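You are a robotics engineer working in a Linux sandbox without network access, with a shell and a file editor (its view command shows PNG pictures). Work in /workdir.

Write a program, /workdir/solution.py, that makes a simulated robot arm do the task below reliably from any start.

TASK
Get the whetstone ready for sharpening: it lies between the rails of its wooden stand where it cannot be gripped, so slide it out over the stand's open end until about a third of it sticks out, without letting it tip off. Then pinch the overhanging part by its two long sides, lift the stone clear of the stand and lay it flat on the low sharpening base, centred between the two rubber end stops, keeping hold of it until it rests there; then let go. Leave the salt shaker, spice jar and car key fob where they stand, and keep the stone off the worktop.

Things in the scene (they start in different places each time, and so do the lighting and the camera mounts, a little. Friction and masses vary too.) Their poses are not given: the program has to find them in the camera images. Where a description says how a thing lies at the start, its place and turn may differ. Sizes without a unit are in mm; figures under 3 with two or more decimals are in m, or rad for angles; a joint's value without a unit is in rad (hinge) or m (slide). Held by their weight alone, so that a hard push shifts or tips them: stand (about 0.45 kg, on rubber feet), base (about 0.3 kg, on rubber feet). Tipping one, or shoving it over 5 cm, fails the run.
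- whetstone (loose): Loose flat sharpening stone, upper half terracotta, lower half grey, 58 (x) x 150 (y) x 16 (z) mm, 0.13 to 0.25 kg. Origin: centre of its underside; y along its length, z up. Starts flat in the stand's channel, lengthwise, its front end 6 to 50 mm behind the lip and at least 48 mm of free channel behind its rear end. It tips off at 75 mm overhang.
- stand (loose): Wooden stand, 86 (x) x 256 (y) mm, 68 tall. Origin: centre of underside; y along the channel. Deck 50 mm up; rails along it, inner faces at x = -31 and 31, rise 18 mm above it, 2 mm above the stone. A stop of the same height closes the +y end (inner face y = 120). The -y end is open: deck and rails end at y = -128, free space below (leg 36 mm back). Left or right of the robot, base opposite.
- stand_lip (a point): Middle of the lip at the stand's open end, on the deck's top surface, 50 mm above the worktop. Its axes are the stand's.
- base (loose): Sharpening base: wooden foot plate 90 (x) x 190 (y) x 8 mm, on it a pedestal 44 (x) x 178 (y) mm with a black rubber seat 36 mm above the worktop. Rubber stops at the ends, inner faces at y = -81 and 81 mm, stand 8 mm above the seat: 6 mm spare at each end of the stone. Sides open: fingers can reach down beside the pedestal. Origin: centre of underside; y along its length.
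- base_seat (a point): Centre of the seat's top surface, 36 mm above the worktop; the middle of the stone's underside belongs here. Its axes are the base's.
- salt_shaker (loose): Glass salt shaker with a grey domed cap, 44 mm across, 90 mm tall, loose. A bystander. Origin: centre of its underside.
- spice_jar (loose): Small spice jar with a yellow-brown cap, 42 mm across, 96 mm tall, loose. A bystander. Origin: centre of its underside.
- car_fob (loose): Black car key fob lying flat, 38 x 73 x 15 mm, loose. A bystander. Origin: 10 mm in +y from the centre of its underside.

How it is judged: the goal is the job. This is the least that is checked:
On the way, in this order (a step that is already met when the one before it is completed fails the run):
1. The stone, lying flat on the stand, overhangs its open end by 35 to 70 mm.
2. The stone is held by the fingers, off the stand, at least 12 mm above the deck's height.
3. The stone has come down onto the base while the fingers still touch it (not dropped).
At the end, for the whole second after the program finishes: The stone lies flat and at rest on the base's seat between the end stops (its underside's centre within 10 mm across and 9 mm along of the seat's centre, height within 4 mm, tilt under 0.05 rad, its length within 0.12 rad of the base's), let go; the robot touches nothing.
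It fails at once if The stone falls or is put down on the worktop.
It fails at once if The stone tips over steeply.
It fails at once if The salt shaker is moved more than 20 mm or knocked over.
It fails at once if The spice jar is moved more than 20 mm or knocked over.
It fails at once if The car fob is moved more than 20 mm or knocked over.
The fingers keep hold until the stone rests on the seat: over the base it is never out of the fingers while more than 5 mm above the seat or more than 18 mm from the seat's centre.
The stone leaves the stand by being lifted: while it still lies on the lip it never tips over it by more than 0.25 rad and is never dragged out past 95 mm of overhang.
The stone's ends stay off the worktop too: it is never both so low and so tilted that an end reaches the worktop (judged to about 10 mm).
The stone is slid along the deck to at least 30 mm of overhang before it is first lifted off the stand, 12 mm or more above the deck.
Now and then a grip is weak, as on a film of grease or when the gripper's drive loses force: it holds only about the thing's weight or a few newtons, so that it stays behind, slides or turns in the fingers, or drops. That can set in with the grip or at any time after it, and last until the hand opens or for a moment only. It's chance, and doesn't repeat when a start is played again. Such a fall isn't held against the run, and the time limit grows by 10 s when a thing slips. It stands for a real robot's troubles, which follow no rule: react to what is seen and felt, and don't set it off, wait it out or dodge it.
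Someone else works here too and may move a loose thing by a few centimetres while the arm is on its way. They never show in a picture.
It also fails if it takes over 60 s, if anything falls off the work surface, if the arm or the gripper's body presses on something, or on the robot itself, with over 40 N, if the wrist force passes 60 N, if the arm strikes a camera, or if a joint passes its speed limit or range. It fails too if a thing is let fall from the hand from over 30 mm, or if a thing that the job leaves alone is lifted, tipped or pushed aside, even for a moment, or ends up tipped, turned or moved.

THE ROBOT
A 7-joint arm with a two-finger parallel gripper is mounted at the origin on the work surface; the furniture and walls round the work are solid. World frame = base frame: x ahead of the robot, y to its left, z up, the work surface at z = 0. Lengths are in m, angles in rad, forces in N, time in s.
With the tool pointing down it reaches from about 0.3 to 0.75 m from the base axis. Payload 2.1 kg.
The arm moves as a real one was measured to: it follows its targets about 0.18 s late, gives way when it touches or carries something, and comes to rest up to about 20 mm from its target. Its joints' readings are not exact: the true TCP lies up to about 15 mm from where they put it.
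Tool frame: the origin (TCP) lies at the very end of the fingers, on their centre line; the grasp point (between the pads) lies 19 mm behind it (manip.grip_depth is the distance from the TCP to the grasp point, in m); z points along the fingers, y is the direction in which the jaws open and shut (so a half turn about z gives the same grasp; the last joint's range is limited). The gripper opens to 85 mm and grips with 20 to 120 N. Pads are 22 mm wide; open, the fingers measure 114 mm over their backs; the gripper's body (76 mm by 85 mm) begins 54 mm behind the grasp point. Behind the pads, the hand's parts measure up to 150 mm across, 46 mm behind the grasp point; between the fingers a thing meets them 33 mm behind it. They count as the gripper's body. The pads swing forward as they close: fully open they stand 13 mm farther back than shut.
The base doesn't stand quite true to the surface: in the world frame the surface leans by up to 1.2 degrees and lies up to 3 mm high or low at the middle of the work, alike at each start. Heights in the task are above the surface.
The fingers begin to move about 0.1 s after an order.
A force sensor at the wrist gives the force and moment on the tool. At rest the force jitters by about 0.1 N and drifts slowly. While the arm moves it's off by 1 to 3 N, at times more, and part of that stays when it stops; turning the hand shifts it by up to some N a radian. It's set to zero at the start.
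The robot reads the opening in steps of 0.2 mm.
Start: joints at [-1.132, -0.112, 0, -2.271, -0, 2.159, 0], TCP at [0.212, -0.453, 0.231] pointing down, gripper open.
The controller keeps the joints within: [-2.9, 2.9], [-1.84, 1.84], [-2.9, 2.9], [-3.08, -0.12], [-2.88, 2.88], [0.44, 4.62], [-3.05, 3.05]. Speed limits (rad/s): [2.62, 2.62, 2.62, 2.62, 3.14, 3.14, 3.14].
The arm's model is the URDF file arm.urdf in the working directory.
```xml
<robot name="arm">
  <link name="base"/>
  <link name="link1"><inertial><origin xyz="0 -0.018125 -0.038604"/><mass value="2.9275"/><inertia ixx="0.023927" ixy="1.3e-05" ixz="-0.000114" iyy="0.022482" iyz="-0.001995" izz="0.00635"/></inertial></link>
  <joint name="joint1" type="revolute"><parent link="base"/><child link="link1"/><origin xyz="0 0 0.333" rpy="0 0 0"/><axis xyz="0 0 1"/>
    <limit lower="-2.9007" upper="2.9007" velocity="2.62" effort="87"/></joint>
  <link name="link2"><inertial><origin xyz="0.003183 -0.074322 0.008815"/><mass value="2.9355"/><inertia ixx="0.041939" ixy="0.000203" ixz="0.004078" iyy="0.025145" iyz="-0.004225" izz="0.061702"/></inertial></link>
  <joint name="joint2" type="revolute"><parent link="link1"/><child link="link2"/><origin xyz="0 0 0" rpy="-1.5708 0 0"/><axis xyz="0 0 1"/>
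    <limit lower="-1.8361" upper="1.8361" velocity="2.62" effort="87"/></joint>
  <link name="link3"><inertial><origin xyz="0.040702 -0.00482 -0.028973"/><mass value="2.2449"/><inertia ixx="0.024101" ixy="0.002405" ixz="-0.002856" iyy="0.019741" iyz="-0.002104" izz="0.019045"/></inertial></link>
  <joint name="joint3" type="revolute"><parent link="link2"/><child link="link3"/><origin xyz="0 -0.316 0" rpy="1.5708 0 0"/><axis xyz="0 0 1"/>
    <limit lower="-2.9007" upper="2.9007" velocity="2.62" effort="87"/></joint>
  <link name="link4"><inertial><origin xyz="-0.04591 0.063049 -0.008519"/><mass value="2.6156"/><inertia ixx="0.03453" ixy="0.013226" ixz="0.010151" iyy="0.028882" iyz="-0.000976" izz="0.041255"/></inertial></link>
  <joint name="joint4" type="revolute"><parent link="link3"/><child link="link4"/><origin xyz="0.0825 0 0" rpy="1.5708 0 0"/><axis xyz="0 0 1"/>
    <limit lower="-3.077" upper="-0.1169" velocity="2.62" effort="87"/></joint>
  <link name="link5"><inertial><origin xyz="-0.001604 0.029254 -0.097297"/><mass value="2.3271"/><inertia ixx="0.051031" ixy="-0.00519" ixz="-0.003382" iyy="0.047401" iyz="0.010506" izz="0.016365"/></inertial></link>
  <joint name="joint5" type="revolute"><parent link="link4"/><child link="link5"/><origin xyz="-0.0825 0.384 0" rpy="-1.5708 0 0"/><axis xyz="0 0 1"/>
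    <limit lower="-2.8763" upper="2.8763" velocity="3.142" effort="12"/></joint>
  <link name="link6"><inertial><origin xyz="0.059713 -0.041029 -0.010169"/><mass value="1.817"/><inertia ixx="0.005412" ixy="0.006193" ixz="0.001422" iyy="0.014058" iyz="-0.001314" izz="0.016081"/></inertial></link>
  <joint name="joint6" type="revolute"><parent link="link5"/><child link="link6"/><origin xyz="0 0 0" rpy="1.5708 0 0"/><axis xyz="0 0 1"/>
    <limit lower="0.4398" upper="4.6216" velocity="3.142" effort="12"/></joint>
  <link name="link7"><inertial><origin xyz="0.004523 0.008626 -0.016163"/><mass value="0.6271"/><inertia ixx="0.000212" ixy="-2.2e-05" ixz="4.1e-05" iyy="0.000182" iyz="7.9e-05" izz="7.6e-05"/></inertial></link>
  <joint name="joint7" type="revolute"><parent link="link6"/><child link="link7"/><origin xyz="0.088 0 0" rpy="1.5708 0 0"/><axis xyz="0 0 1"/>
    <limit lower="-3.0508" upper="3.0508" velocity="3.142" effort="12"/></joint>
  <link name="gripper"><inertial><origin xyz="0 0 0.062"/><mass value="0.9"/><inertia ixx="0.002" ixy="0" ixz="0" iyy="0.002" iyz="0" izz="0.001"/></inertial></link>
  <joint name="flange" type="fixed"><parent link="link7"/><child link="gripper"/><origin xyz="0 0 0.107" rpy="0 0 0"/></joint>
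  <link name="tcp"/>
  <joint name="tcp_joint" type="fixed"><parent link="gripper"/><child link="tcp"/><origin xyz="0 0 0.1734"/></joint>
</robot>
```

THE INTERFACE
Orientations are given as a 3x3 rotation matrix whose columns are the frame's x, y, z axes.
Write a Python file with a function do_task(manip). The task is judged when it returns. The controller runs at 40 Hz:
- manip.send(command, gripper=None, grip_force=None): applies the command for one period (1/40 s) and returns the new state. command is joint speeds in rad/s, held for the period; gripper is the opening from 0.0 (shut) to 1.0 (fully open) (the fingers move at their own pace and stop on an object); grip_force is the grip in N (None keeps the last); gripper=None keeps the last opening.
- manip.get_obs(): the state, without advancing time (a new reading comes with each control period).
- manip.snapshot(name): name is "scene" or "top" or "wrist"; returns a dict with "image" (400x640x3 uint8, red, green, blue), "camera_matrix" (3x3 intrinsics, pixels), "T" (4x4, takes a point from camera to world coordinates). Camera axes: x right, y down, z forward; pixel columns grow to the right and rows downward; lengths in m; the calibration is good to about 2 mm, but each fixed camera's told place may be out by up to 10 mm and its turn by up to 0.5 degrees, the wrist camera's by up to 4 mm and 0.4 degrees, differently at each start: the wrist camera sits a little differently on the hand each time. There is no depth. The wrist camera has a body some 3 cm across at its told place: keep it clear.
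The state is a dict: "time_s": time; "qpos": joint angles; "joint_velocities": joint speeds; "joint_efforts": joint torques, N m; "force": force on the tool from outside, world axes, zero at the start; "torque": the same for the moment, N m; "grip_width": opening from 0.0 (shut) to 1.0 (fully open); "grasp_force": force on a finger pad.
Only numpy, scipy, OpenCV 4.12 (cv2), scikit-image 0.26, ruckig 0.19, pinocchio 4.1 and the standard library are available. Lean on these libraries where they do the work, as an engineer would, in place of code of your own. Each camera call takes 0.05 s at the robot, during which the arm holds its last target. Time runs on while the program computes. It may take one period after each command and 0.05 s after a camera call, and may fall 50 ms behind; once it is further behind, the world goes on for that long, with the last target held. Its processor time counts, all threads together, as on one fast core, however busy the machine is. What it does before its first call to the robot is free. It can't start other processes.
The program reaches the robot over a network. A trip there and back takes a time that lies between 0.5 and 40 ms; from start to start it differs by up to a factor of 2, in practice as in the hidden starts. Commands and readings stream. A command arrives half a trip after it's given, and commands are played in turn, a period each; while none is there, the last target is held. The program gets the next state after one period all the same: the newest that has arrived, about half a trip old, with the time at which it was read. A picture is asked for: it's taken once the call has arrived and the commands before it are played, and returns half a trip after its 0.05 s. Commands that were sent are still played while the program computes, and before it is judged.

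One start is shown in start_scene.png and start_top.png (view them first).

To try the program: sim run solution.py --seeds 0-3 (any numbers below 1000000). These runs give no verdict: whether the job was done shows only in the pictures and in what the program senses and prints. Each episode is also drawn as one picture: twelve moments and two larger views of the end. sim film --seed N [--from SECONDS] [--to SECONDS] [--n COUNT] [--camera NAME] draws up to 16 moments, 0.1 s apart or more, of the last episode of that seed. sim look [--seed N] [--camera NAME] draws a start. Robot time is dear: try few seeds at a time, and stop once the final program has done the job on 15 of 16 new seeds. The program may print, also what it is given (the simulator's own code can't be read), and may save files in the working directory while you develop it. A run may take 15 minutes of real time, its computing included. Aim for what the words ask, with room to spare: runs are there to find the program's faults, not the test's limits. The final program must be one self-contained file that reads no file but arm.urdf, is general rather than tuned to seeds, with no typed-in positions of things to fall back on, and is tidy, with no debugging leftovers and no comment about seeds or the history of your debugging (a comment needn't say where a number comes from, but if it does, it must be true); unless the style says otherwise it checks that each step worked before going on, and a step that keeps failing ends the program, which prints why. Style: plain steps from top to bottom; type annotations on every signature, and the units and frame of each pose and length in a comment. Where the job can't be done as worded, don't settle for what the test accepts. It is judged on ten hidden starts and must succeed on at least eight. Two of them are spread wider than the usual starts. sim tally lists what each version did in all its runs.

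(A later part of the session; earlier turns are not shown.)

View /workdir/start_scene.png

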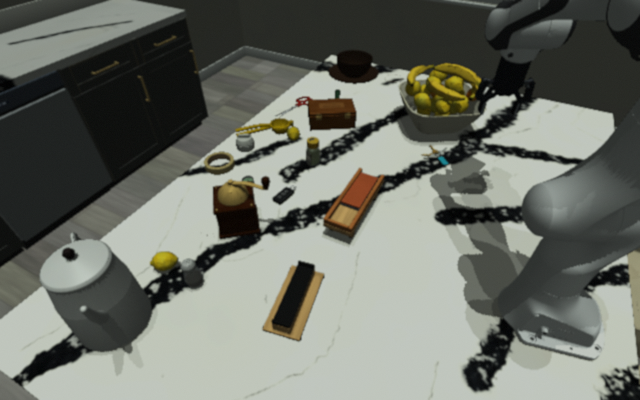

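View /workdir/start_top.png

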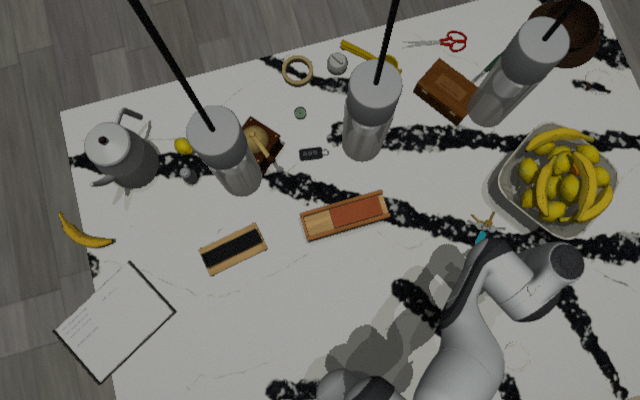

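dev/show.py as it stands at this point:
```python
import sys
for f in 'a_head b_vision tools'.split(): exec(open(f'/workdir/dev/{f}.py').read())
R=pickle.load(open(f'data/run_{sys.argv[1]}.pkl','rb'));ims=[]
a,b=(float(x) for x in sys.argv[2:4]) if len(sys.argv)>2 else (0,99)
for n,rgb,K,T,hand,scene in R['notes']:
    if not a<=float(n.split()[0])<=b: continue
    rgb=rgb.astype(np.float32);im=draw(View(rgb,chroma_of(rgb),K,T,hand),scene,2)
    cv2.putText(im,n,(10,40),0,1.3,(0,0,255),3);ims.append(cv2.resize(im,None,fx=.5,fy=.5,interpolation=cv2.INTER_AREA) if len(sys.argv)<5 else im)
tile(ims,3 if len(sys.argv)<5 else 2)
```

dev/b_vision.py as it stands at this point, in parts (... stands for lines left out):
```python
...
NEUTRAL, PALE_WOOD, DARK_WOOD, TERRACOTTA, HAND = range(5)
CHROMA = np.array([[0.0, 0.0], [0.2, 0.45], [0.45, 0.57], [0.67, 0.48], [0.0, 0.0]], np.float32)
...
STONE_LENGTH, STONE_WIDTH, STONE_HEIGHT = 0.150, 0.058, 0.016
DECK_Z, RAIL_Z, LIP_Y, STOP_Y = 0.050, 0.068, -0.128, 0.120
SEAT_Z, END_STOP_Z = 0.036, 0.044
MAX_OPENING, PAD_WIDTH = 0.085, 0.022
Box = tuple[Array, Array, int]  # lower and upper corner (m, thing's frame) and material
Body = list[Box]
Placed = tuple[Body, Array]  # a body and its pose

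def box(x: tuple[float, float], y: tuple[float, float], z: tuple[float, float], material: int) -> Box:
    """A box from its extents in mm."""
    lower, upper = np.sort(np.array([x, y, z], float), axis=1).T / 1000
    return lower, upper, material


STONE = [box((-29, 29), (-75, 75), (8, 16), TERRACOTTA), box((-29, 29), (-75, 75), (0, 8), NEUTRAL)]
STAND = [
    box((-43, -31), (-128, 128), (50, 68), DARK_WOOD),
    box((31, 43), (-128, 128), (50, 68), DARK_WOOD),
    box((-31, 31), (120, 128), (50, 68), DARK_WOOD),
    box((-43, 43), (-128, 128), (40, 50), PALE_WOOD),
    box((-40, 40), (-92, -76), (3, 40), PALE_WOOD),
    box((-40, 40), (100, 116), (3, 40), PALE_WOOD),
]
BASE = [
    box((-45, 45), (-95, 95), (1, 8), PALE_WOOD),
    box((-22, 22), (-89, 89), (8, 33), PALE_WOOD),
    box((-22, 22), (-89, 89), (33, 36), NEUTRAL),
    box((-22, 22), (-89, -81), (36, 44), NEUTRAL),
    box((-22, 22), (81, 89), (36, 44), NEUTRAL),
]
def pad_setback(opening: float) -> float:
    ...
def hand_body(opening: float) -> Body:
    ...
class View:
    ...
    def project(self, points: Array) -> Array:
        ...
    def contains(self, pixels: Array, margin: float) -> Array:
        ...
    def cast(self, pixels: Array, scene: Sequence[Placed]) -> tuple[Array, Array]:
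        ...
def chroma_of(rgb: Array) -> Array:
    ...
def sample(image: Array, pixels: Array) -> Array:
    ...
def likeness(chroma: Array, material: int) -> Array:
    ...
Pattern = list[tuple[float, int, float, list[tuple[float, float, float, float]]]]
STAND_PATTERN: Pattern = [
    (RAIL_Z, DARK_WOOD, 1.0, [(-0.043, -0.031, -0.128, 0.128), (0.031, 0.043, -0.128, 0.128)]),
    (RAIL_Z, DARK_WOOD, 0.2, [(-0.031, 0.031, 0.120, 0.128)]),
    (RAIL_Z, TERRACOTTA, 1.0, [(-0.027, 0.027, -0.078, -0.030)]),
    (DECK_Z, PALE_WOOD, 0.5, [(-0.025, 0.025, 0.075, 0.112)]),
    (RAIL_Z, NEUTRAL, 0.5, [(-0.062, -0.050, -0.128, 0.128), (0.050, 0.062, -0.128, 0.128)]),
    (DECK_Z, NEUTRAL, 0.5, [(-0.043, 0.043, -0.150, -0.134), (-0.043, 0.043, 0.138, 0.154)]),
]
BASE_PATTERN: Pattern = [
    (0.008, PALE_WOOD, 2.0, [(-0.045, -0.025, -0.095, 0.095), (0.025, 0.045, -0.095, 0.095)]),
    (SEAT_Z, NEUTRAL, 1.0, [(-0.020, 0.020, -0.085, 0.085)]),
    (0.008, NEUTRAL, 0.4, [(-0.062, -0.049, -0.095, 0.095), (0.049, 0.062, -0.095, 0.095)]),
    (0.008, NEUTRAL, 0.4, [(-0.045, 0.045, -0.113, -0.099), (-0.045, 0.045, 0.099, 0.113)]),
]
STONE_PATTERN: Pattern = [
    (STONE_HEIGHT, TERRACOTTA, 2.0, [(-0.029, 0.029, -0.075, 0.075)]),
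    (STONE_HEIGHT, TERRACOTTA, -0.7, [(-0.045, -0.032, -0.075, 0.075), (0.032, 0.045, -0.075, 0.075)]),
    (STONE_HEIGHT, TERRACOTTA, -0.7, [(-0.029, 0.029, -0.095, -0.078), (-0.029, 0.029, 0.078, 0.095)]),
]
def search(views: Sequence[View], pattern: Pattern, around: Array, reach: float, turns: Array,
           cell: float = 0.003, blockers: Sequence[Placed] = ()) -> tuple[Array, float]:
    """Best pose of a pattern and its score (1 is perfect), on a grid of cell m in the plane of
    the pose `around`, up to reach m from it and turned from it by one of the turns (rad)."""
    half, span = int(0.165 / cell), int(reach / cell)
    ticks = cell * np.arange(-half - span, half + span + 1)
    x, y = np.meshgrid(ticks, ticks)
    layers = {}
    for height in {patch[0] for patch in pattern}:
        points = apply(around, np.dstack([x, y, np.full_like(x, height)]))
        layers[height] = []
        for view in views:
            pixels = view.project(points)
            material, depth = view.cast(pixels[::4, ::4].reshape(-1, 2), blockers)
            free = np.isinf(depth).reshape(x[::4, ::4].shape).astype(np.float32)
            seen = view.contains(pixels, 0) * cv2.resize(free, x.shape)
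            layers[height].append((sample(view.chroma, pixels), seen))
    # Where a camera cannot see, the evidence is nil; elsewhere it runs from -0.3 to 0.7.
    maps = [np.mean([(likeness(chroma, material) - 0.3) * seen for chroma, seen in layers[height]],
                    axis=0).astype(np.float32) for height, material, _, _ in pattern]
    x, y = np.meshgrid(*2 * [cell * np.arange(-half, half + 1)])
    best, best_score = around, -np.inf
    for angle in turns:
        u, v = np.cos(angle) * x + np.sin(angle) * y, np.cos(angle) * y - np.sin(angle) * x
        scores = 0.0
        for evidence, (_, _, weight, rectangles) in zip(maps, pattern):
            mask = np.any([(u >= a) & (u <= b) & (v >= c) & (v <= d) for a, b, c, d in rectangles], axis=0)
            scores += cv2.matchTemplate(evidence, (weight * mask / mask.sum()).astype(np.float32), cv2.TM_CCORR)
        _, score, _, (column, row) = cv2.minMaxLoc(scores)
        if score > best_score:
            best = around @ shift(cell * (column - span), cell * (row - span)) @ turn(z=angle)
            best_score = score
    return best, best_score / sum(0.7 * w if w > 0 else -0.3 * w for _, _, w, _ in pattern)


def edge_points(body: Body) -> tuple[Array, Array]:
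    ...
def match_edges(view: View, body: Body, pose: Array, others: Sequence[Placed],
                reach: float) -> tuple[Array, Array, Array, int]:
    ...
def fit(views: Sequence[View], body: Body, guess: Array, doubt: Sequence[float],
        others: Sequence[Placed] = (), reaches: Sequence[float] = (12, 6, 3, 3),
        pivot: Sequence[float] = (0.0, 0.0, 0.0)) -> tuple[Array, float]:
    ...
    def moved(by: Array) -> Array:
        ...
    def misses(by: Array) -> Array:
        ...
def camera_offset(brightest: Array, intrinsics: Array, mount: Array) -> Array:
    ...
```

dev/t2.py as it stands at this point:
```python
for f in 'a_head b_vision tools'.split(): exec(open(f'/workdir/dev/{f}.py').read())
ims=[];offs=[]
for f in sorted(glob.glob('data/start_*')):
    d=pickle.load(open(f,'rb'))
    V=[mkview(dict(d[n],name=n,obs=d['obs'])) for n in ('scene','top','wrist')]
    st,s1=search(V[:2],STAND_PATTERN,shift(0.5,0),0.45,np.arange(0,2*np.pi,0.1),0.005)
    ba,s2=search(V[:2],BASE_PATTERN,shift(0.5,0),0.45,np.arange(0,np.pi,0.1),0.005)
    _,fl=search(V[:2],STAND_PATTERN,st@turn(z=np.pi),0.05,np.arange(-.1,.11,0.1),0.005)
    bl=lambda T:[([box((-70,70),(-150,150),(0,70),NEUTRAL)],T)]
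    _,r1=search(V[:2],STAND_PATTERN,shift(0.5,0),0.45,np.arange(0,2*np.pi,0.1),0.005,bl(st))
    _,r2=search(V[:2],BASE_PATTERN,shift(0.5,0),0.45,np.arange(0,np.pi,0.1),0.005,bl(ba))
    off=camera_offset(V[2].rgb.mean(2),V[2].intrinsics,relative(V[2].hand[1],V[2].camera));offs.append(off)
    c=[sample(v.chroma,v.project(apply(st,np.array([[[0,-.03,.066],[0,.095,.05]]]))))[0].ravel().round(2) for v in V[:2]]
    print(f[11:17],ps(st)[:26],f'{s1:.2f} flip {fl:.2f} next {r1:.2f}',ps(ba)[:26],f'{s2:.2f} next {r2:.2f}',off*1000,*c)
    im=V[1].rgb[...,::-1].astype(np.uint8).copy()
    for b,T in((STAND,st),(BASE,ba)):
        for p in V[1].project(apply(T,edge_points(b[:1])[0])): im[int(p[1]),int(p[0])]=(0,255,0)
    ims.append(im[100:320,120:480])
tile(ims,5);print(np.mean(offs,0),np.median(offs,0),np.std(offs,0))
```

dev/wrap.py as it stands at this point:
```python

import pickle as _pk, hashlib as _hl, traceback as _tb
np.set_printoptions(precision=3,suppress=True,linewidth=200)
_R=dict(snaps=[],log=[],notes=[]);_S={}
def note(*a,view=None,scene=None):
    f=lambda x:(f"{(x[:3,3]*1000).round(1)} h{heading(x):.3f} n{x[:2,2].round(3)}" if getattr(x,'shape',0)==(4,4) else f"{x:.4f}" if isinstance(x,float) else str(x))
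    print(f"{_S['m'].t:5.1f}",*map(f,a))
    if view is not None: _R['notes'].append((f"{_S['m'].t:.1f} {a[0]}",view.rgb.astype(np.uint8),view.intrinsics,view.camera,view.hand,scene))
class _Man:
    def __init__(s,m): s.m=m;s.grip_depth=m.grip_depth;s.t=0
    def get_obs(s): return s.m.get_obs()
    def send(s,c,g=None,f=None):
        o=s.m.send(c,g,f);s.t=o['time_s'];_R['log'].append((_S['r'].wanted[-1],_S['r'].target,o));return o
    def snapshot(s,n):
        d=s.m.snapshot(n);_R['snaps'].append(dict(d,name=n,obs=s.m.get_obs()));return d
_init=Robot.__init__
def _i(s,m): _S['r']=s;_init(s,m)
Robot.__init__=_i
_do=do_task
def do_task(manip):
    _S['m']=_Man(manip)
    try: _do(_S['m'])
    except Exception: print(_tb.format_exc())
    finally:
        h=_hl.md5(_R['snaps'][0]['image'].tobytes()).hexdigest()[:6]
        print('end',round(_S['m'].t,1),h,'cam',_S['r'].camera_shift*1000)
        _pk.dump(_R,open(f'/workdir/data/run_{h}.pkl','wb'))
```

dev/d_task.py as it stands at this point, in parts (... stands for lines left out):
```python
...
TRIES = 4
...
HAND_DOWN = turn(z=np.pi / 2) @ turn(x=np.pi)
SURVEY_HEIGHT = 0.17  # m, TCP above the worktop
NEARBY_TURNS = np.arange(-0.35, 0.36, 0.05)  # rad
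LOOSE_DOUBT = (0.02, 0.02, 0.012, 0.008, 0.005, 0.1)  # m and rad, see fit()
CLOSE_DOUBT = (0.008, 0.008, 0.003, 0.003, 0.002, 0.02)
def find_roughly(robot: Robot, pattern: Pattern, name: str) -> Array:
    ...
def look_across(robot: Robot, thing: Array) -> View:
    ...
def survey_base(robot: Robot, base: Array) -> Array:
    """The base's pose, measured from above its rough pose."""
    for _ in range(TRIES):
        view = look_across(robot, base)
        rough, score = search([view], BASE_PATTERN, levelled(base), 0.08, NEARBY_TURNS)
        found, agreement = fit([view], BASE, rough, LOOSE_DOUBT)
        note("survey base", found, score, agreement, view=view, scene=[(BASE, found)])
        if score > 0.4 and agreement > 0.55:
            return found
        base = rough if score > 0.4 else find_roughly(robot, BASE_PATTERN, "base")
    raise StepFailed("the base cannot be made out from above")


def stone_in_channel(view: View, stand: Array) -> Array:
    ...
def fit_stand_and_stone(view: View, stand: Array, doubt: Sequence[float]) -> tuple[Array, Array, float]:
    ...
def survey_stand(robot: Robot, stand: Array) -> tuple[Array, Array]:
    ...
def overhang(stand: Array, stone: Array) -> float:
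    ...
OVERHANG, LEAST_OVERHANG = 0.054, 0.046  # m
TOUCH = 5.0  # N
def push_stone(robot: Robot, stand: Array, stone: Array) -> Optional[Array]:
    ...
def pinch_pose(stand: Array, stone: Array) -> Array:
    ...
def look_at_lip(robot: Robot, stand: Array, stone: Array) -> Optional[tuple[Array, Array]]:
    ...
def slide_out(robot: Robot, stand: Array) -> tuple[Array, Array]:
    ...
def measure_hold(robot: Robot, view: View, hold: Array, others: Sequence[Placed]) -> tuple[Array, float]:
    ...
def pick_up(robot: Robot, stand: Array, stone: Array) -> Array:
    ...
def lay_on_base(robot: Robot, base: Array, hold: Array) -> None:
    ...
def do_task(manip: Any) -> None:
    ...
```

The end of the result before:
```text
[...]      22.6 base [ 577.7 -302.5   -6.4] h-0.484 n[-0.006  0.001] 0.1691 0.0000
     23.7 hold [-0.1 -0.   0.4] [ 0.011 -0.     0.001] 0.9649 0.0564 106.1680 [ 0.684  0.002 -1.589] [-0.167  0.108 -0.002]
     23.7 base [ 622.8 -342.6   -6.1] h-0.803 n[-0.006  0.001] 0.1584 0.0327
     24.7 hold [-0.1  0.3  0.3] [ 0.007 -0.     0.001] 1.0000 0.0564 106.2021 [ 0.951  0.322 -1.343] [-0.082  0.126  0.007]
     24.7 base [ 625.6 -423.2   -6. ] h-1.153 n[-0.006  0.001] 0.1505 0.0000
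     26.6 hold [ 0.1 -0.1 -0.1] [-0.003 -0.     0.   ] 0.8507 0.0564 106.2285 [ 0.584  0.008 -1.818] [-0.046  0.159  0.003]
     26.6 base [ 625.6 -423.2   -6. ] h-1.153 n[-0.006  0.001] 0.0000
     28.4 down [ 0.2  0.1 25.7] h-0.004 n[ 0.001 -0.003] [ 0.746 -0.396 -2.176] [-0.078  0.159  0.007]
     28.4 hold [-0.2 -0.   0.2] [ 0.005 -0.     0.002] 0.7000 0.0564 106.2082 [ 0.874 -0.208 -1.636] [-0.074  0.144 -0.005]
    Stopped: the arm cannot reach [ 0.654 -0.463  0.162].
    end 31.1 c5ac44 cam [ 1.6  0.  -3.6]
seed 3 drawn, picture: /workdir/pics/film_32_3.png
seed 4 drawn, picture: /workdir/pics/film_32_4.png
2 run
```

```bash
cd /workdir; python3 dev/plot.py 2c63b4; python3 dev/show.py 2c63b4 14 99 big
```

View /workdir/p.png

View /workdir/m.png

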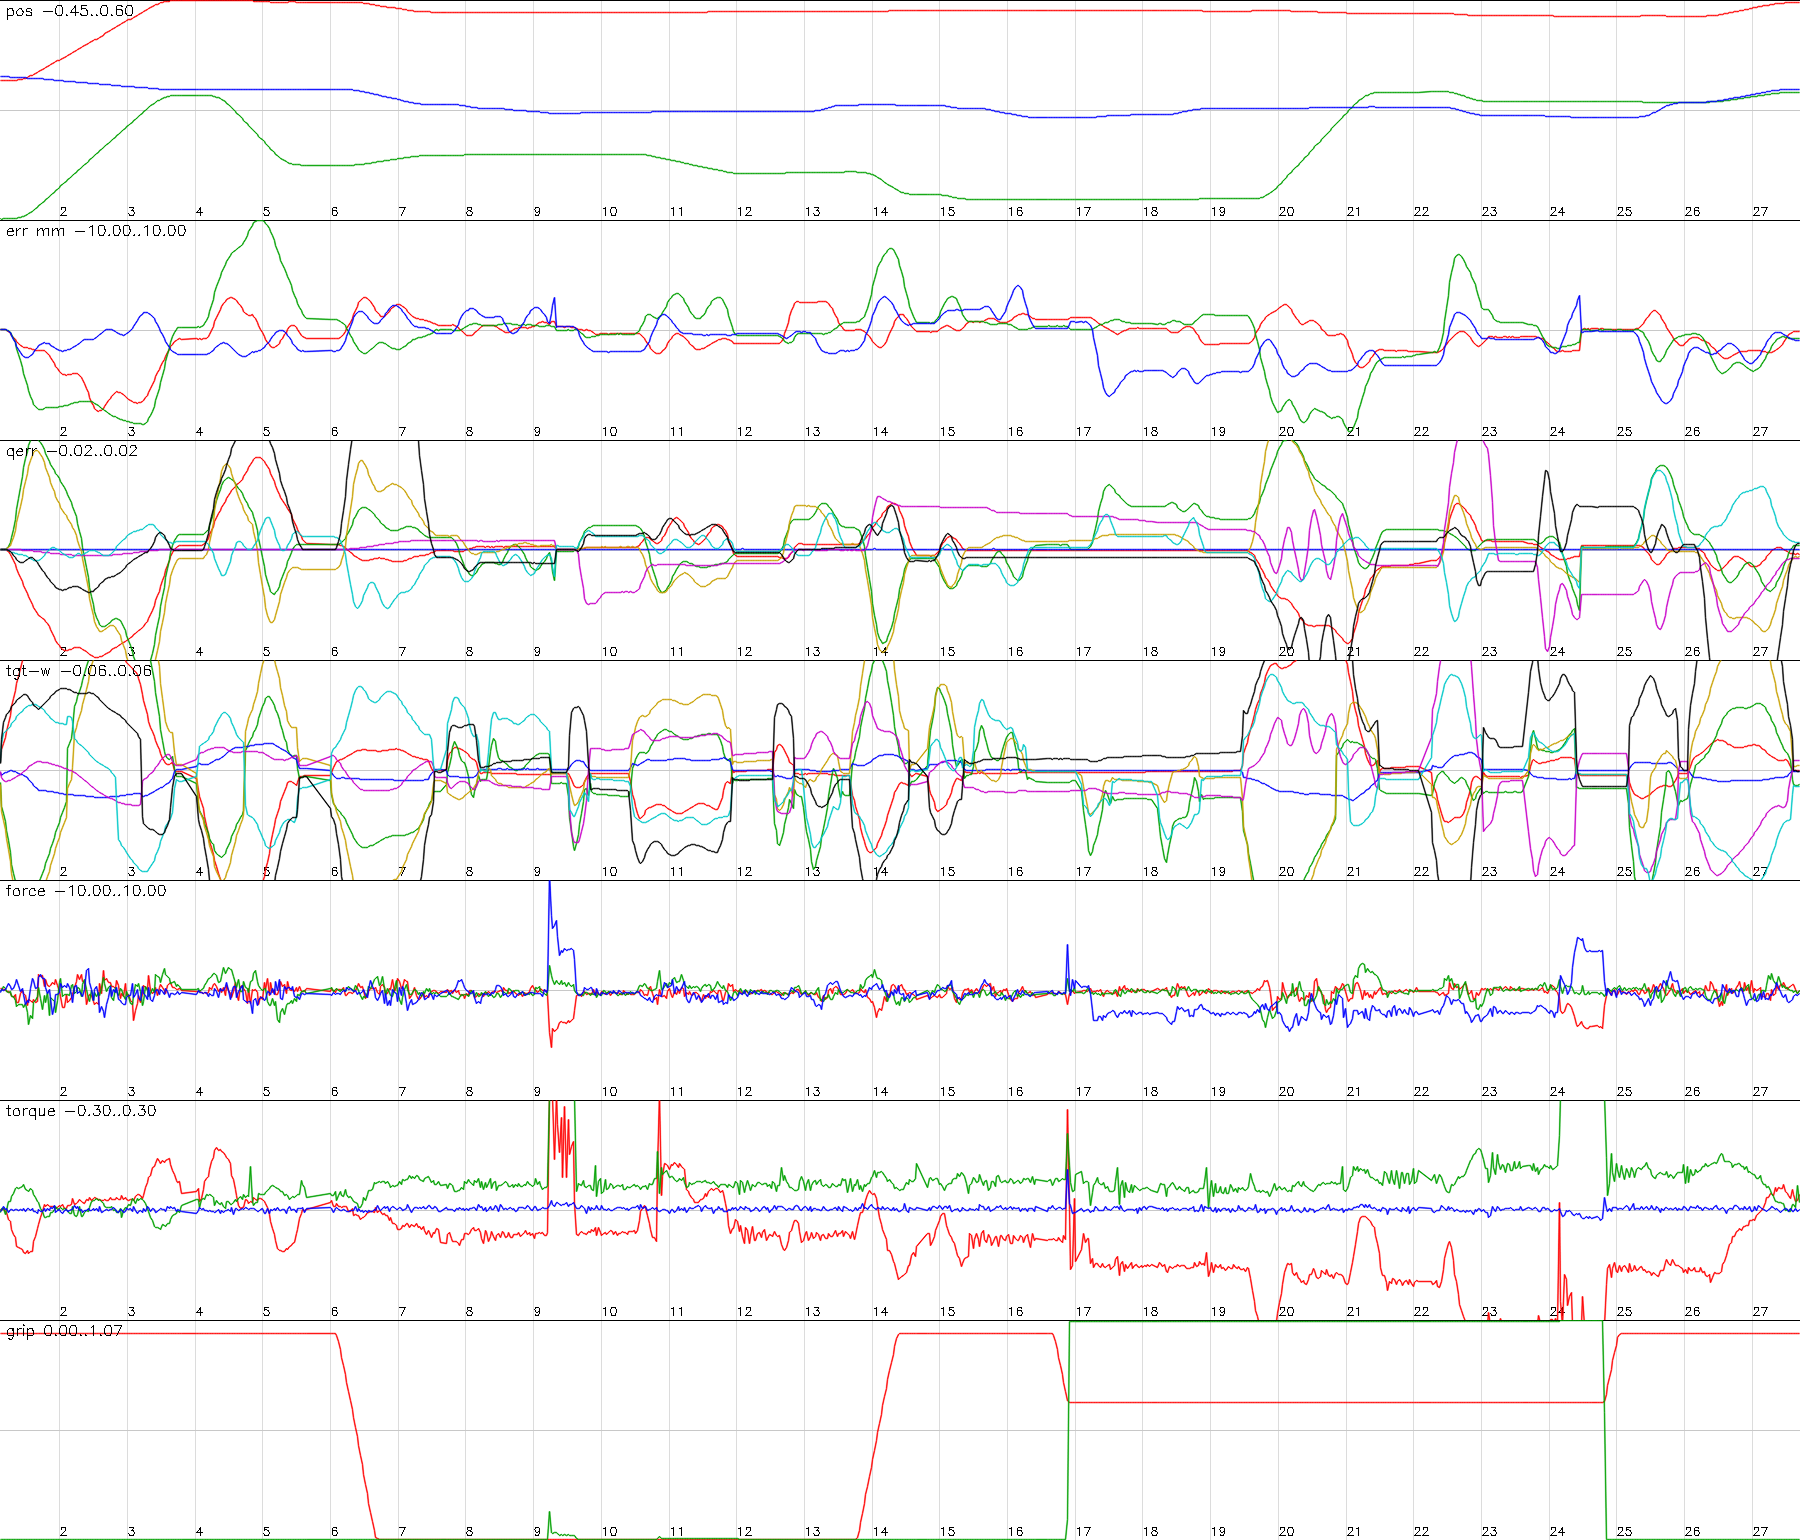

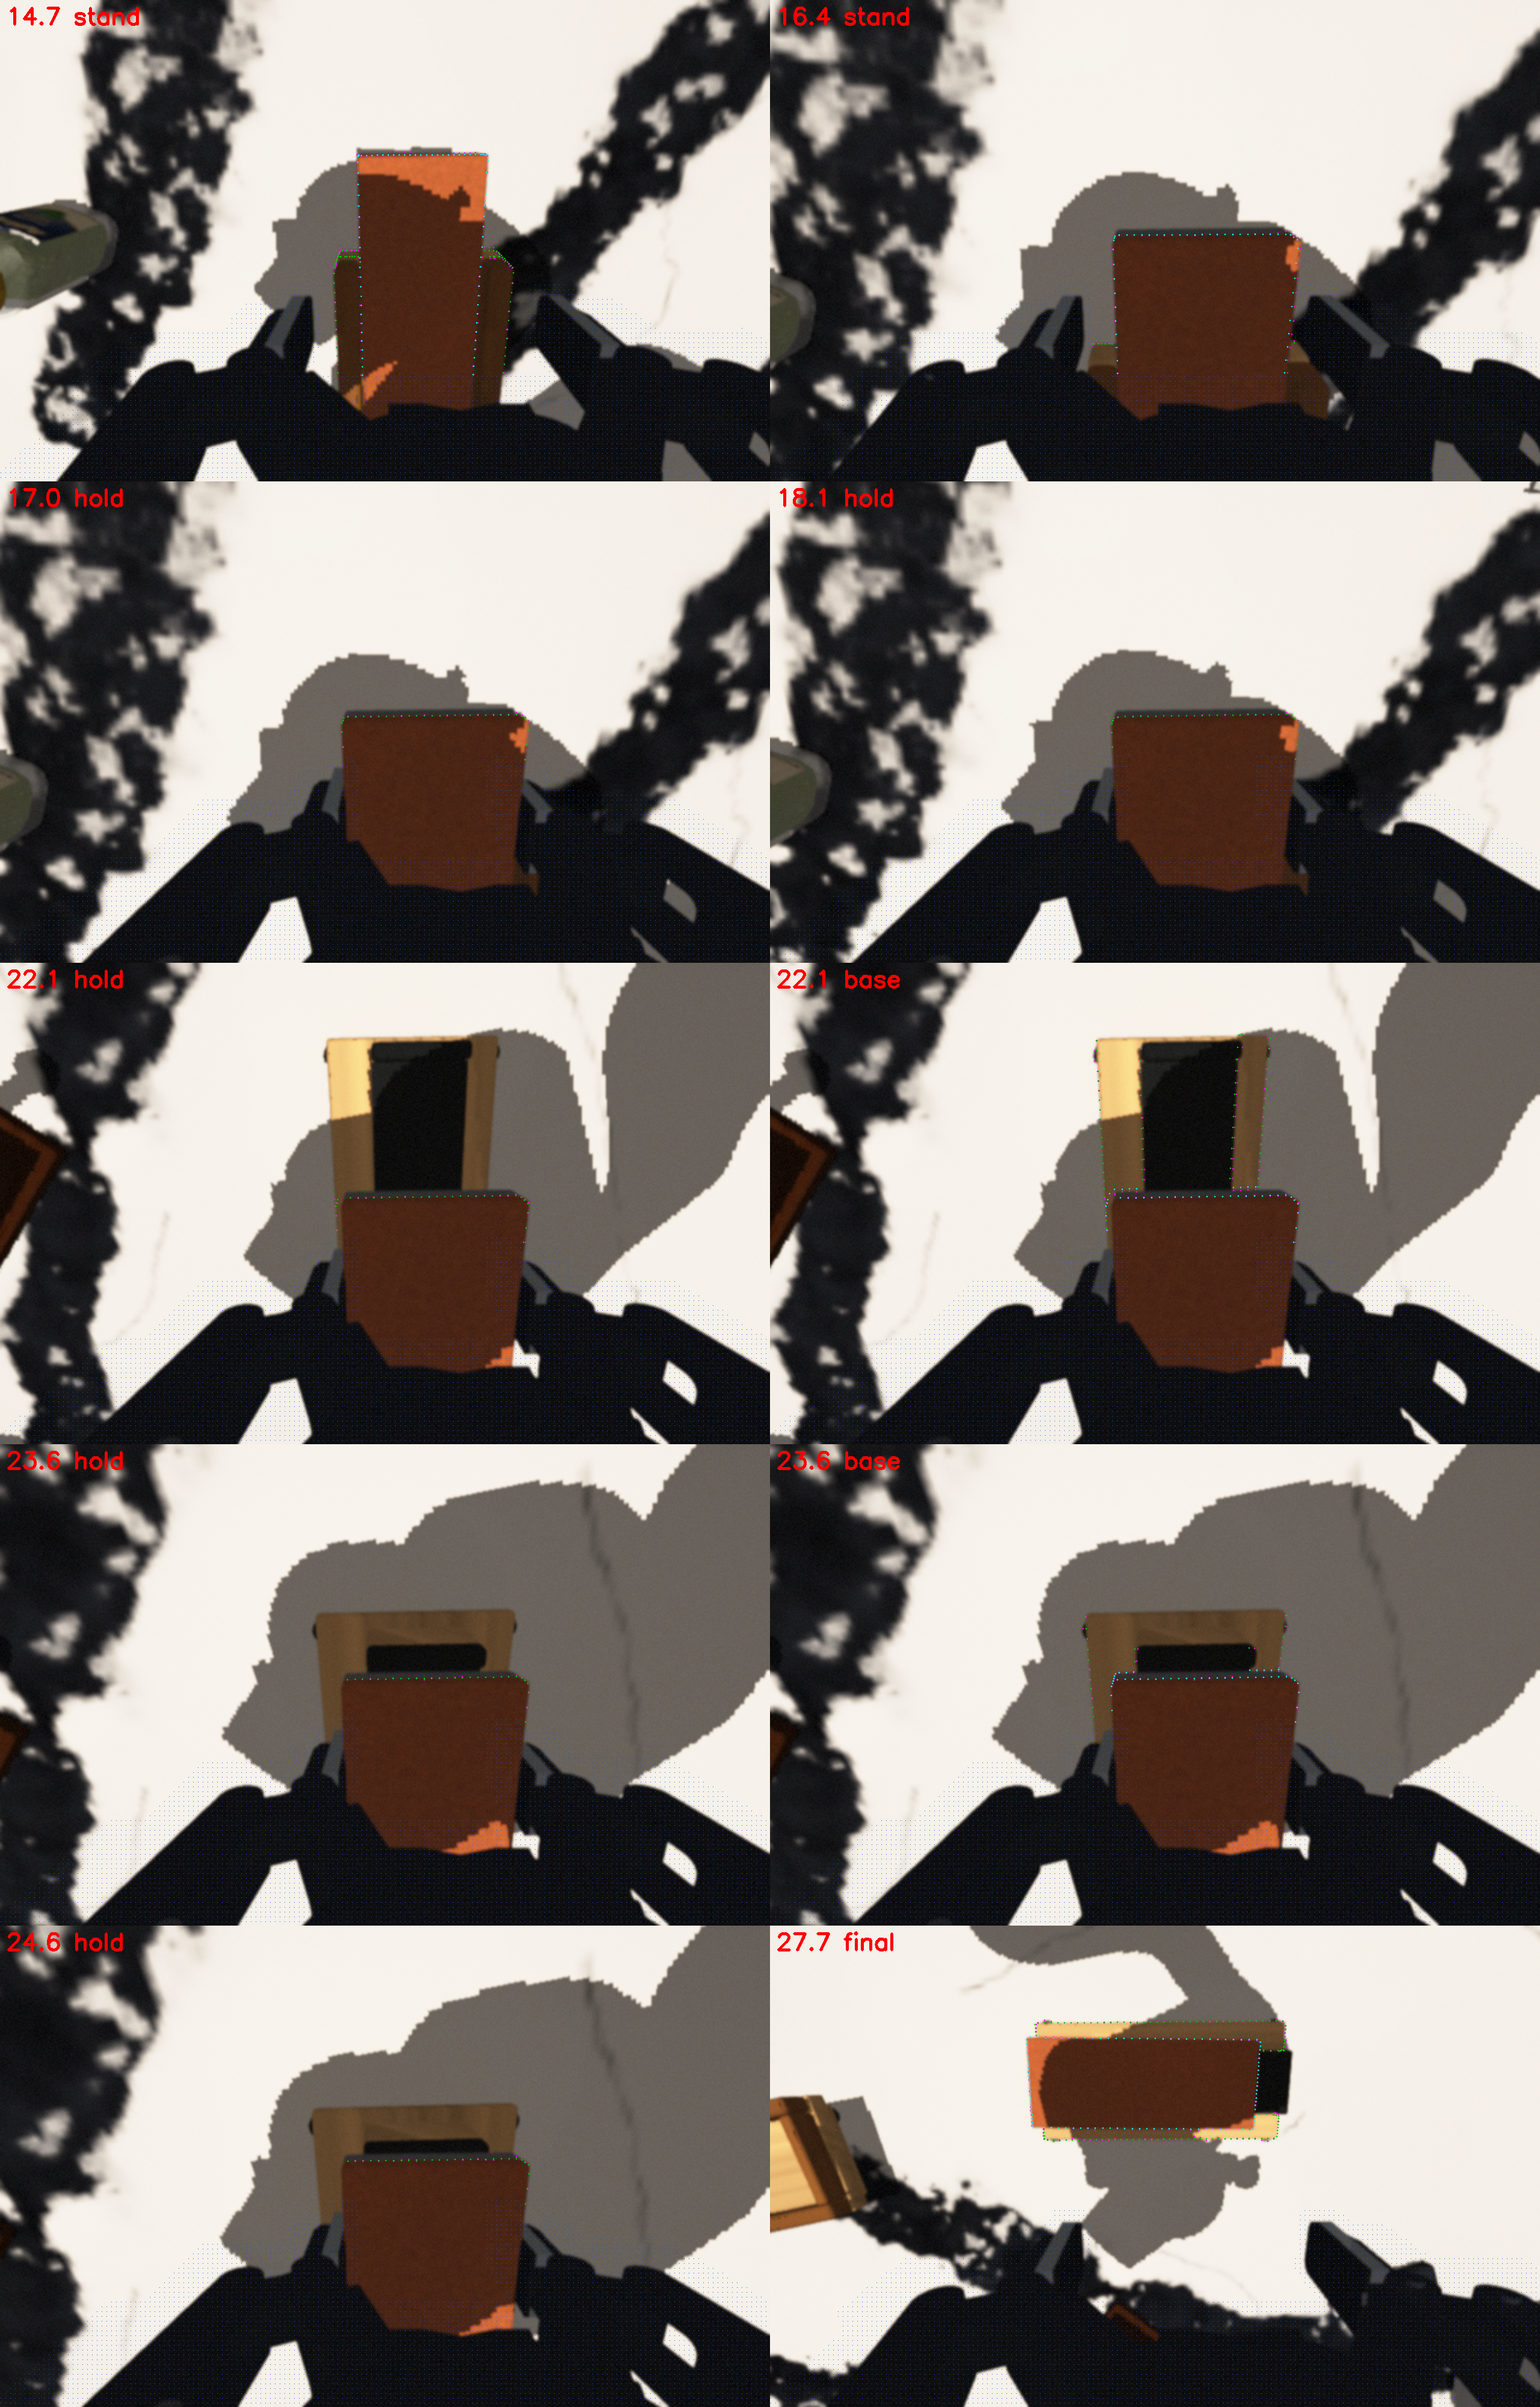

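```bash
cd /workdir; python3 - <<'E'
s=open('dev/b_vision.py').read()
a=s.index('    # Where a camera cannot see');b=s.index('    x, y = np.meshgrid(*2')
s=s[:a]+'''    # Coloured patches earn or lose points. Neutral ones and those of negative weight can only
    # lose, as they would match bare worktop. What a camera cannot see counts for nothing.
    levels = [1.0 if material == NEUTRAL else 0.4 * (weight > 0) for _, material, weight, _ in pattern]
    maps = [np.mean([(likeness(chroma, material) - level) * seen for chroma, seen in layers[height]],
                    axis=0).astype(np.float32) for (height, material, _, _), level in zip(pattern, levels)]
'''+s[b:]
s=s.replace("best_score / sum(0.7 * w if w > 0 else -0.3 * w for _, _, w, _ in pattern)","best_score / sum(max(patch[2], 0) * (1 - level) for patch, level in zip(pattern, levels))")
s=s.replace("(50, 68), DARK","(50, 66.5), DARK").replace("(8, 16), TERRA","(8, 15.3), TERRA")
s=s.replace("box((-22, 22), (-89, -81)","box((-24, 24), (-89, -81)").replace("box((-22, 22), (81, 89)","box((-24, 24), (81, 89)")
open('dev/b_vision.py','w').write(s)
E
python3 dev/t2.py | cut -c1-110
cat > dev/t3.py <<'E'
import sys
for f in 'a_head b_vision tools'.split(): exec(open(f'/workdir/dev/{f}.py').read())
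ims=[]
for h in ('2c63b4','c5ac44'):
  R=pickle.load(open(f'data/run_{h}.pkl','rb'));hold=None;k=0
  for n,rgb,K,T,hand,scene in R['notes']:
    rgb=rgb.astype(np.float32);v=View(rgb,chroma_of(rgb),K,T,hand)
    if 'survey base' in n: 
        base,q=fit([v],BASE,scene[0][1],(.02,.02,.012,.015,.01,.1));print(n,ps(base),q)
        if base[1,1]<0: base=base@turn(z=np.pi)
    elif 'stand' in n:
        a,q=fit([v],STAND,scene[0][1],(.02,.02,.012,.015,.01,.1),scene[1:]);print(n,ps(a),q);st=scene[1][1];hold0=relative(hand[1],st)
    elif 'hold' in n:
        s,q=fit([v],STONE,hand[1]@(hold0 if hold is None else hold),(.002,.005,.002,.002,.005,.01) if hold is None else (1e-5,.005,1e-5,1e-5,1e-5,1e-5))
        if hold is None: hold=relative(hand[1],s)
        print(n,ps(relative(hand[1]@hold,s)),q)
    elif 'base' in n and k<2:
        o=[(STONE,hand[1]@hold)];k+=1
        r,sc=search([v],BASE_PATTERN,base,.06,np.arange(-.35,.36,.05),blockers=o)
        b,q=fit([v],BASE,r,(.02,.02,.004,.003,.002,.05),o);print(n,ps(r),sc,ps(b),q);ims.append(draw(v,[(BASE,b)]+o,3)[:900,600:1400])
tile(ims,2)
E
python3 dev/t3.py
```

View /workdir/m.png

```text
0c020d [470. 230.   0.] h-0.183 n 0.49 flip 0.02 next -0.00 [ 460. -105.    0.] h3.000 0.24 next -0.00 [2.  0.
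1b7a2a [510. 190.   0.] h-0.083 n 0.59 flip 0.06 next -0.00 [ 550. -150.    0.] h3.000 0.24 next -0.00 [0.8 1.
2f12fe [600. 130.   0.] h-0.283 n 0.55 flip 0.30 next -0.00 [ 595. -235.    0.] h3.100 0.24 next -0.00 [ 1.2 -
33ecfa [575. 105.   0.] h-0.283 n 0.58 flip 0.13 next -0.00 [ 50. 450.   0.] h2.800 n[ -0.00 next -0.00 [-2.4 
3.8 survey base [534.2 153.8   6.9] h2.980 n[-0.023  0.001] 0.8602150537634409
5.6 stand [ 543.8 -215.     4.7] h0.046 n[-0.005  0.002] 0.7723880597014925
7.6 stand [ 543.4 -215.4    4. ] h0.049 n[-0.006  0.   ] 0.9302325581395349
14.7 stand [ 540.8 -213.9    1.9] h0.027 n[ 0.001 -0.003] 0.6103896103896104
16.4 stand [ 540.8 -217.4    0.2] h0.065 n[-0.001  0.001] 0.24
17.0 hold [ 0. -0.  0.] h0.000 n[-0. -0.] 0.9636363636363636
18.1 hold [-0.  -0.1  0. ] h0.000 n[-0.  0.] 1.0
22.1 hold [-0.  -0.2  0. ] h0.000 n[-0.  0.] 0.9272727272727272
22.1 base [532.2 160.2   6.8] h-0.212 n[-0.023  0.001] 0.10156828289230665 [531.9 158.7   7.3] h-0.159 n[-0.024 -0.   ] 0.8484848484848485
23.6 hold [-0.  -0.1  0. ] h0.000 n[-0.  0.] 0.9272727272727272
23.6 base [526.3 161.2   6.7] h-0.112 n[-0.023  0.001] 0.008731506144007048 [530.8 159.5   7. ] h-0.157 n[-0.023  0.002] 0.8301886792452831
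24.6 hold [-0.  0.  0.] h-0.000 n[-0.  0.] 0.8909090909090909
3.0 survey base [ 470.7 -181.2    2. ] h-0.151 n[-0.016  0.002] 0.8617021276595744
4.9 stand [499.1 178.2   7.6] h-0.198 n[-0.01  -0.004] 0.8698884758364313
7.0 stand [496.9 178.3   7.8] h-0.196 n[-0.008 -0.009] 0.8705882352941177
14.9 stand [496.2 180.6   5. ] h-0.211 n[-0.004 -0.002] 0.6419753086419753
16.7 stand [496.1 176.    2.6] h-0.180 n[-0.003 -0.001] 0.28
17.3 hold [0. 0. 0.] h-0.000 n[0. 0.] 1.0
18.4 hold [-0.  -0.1  0. ] h0.000 n[-0.  0.] 1.0
21.5 hold [-0.   0.1  0. ] h0.000 n[-0.  0.] 0.9090909090909091
21.5 base [ 471.6 -175.3    2. ] h-0.201 n[-0.016  0.002] -0.14480271687110266 [ 468.4 -176.9    2.1] h-0.151 n[-0.017  0.002] 0.7651515151515151
22.6 hold [-0.  0.  0.] h-0.000 n[-0.  0.] 1.0
22.6 base [ 539.  -130.9    3. ] h-0.101 n[-0.016  0.002] -0.0018670307084297142 [ 539.  -130.9    3. ] h-0.101 n[-0.016  0.002] 0.0
23.7 hold [-0.  -0.2  0. ] h0.000 n[-0.  0.] 0.9272727272727272
24.7 hold [-0.  -0.1  0. ] h0.000 n[-0.  0.] 1.0
26.6 hold [ 0.  -0.1  0. ] h0.000 n[-0.  0.] 1.0
28.4 hold [ 0.  -0.1  0. ] h0.000 n[-0.  0.] 1.0
Traceback (most recent call last):
  File "/workdir/dev/t2.py", line 17, in <module>
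    for p in V[1].project(apply(T,edge_points(b[:1])[0])): im[int(p[1]),int(p[0])]=(0,255,0)
                                                           ~~^^^^^^^^^^^^^^^^^^^^^
IndexError: index 400 is out of bounds for axis 0 with size 400
```

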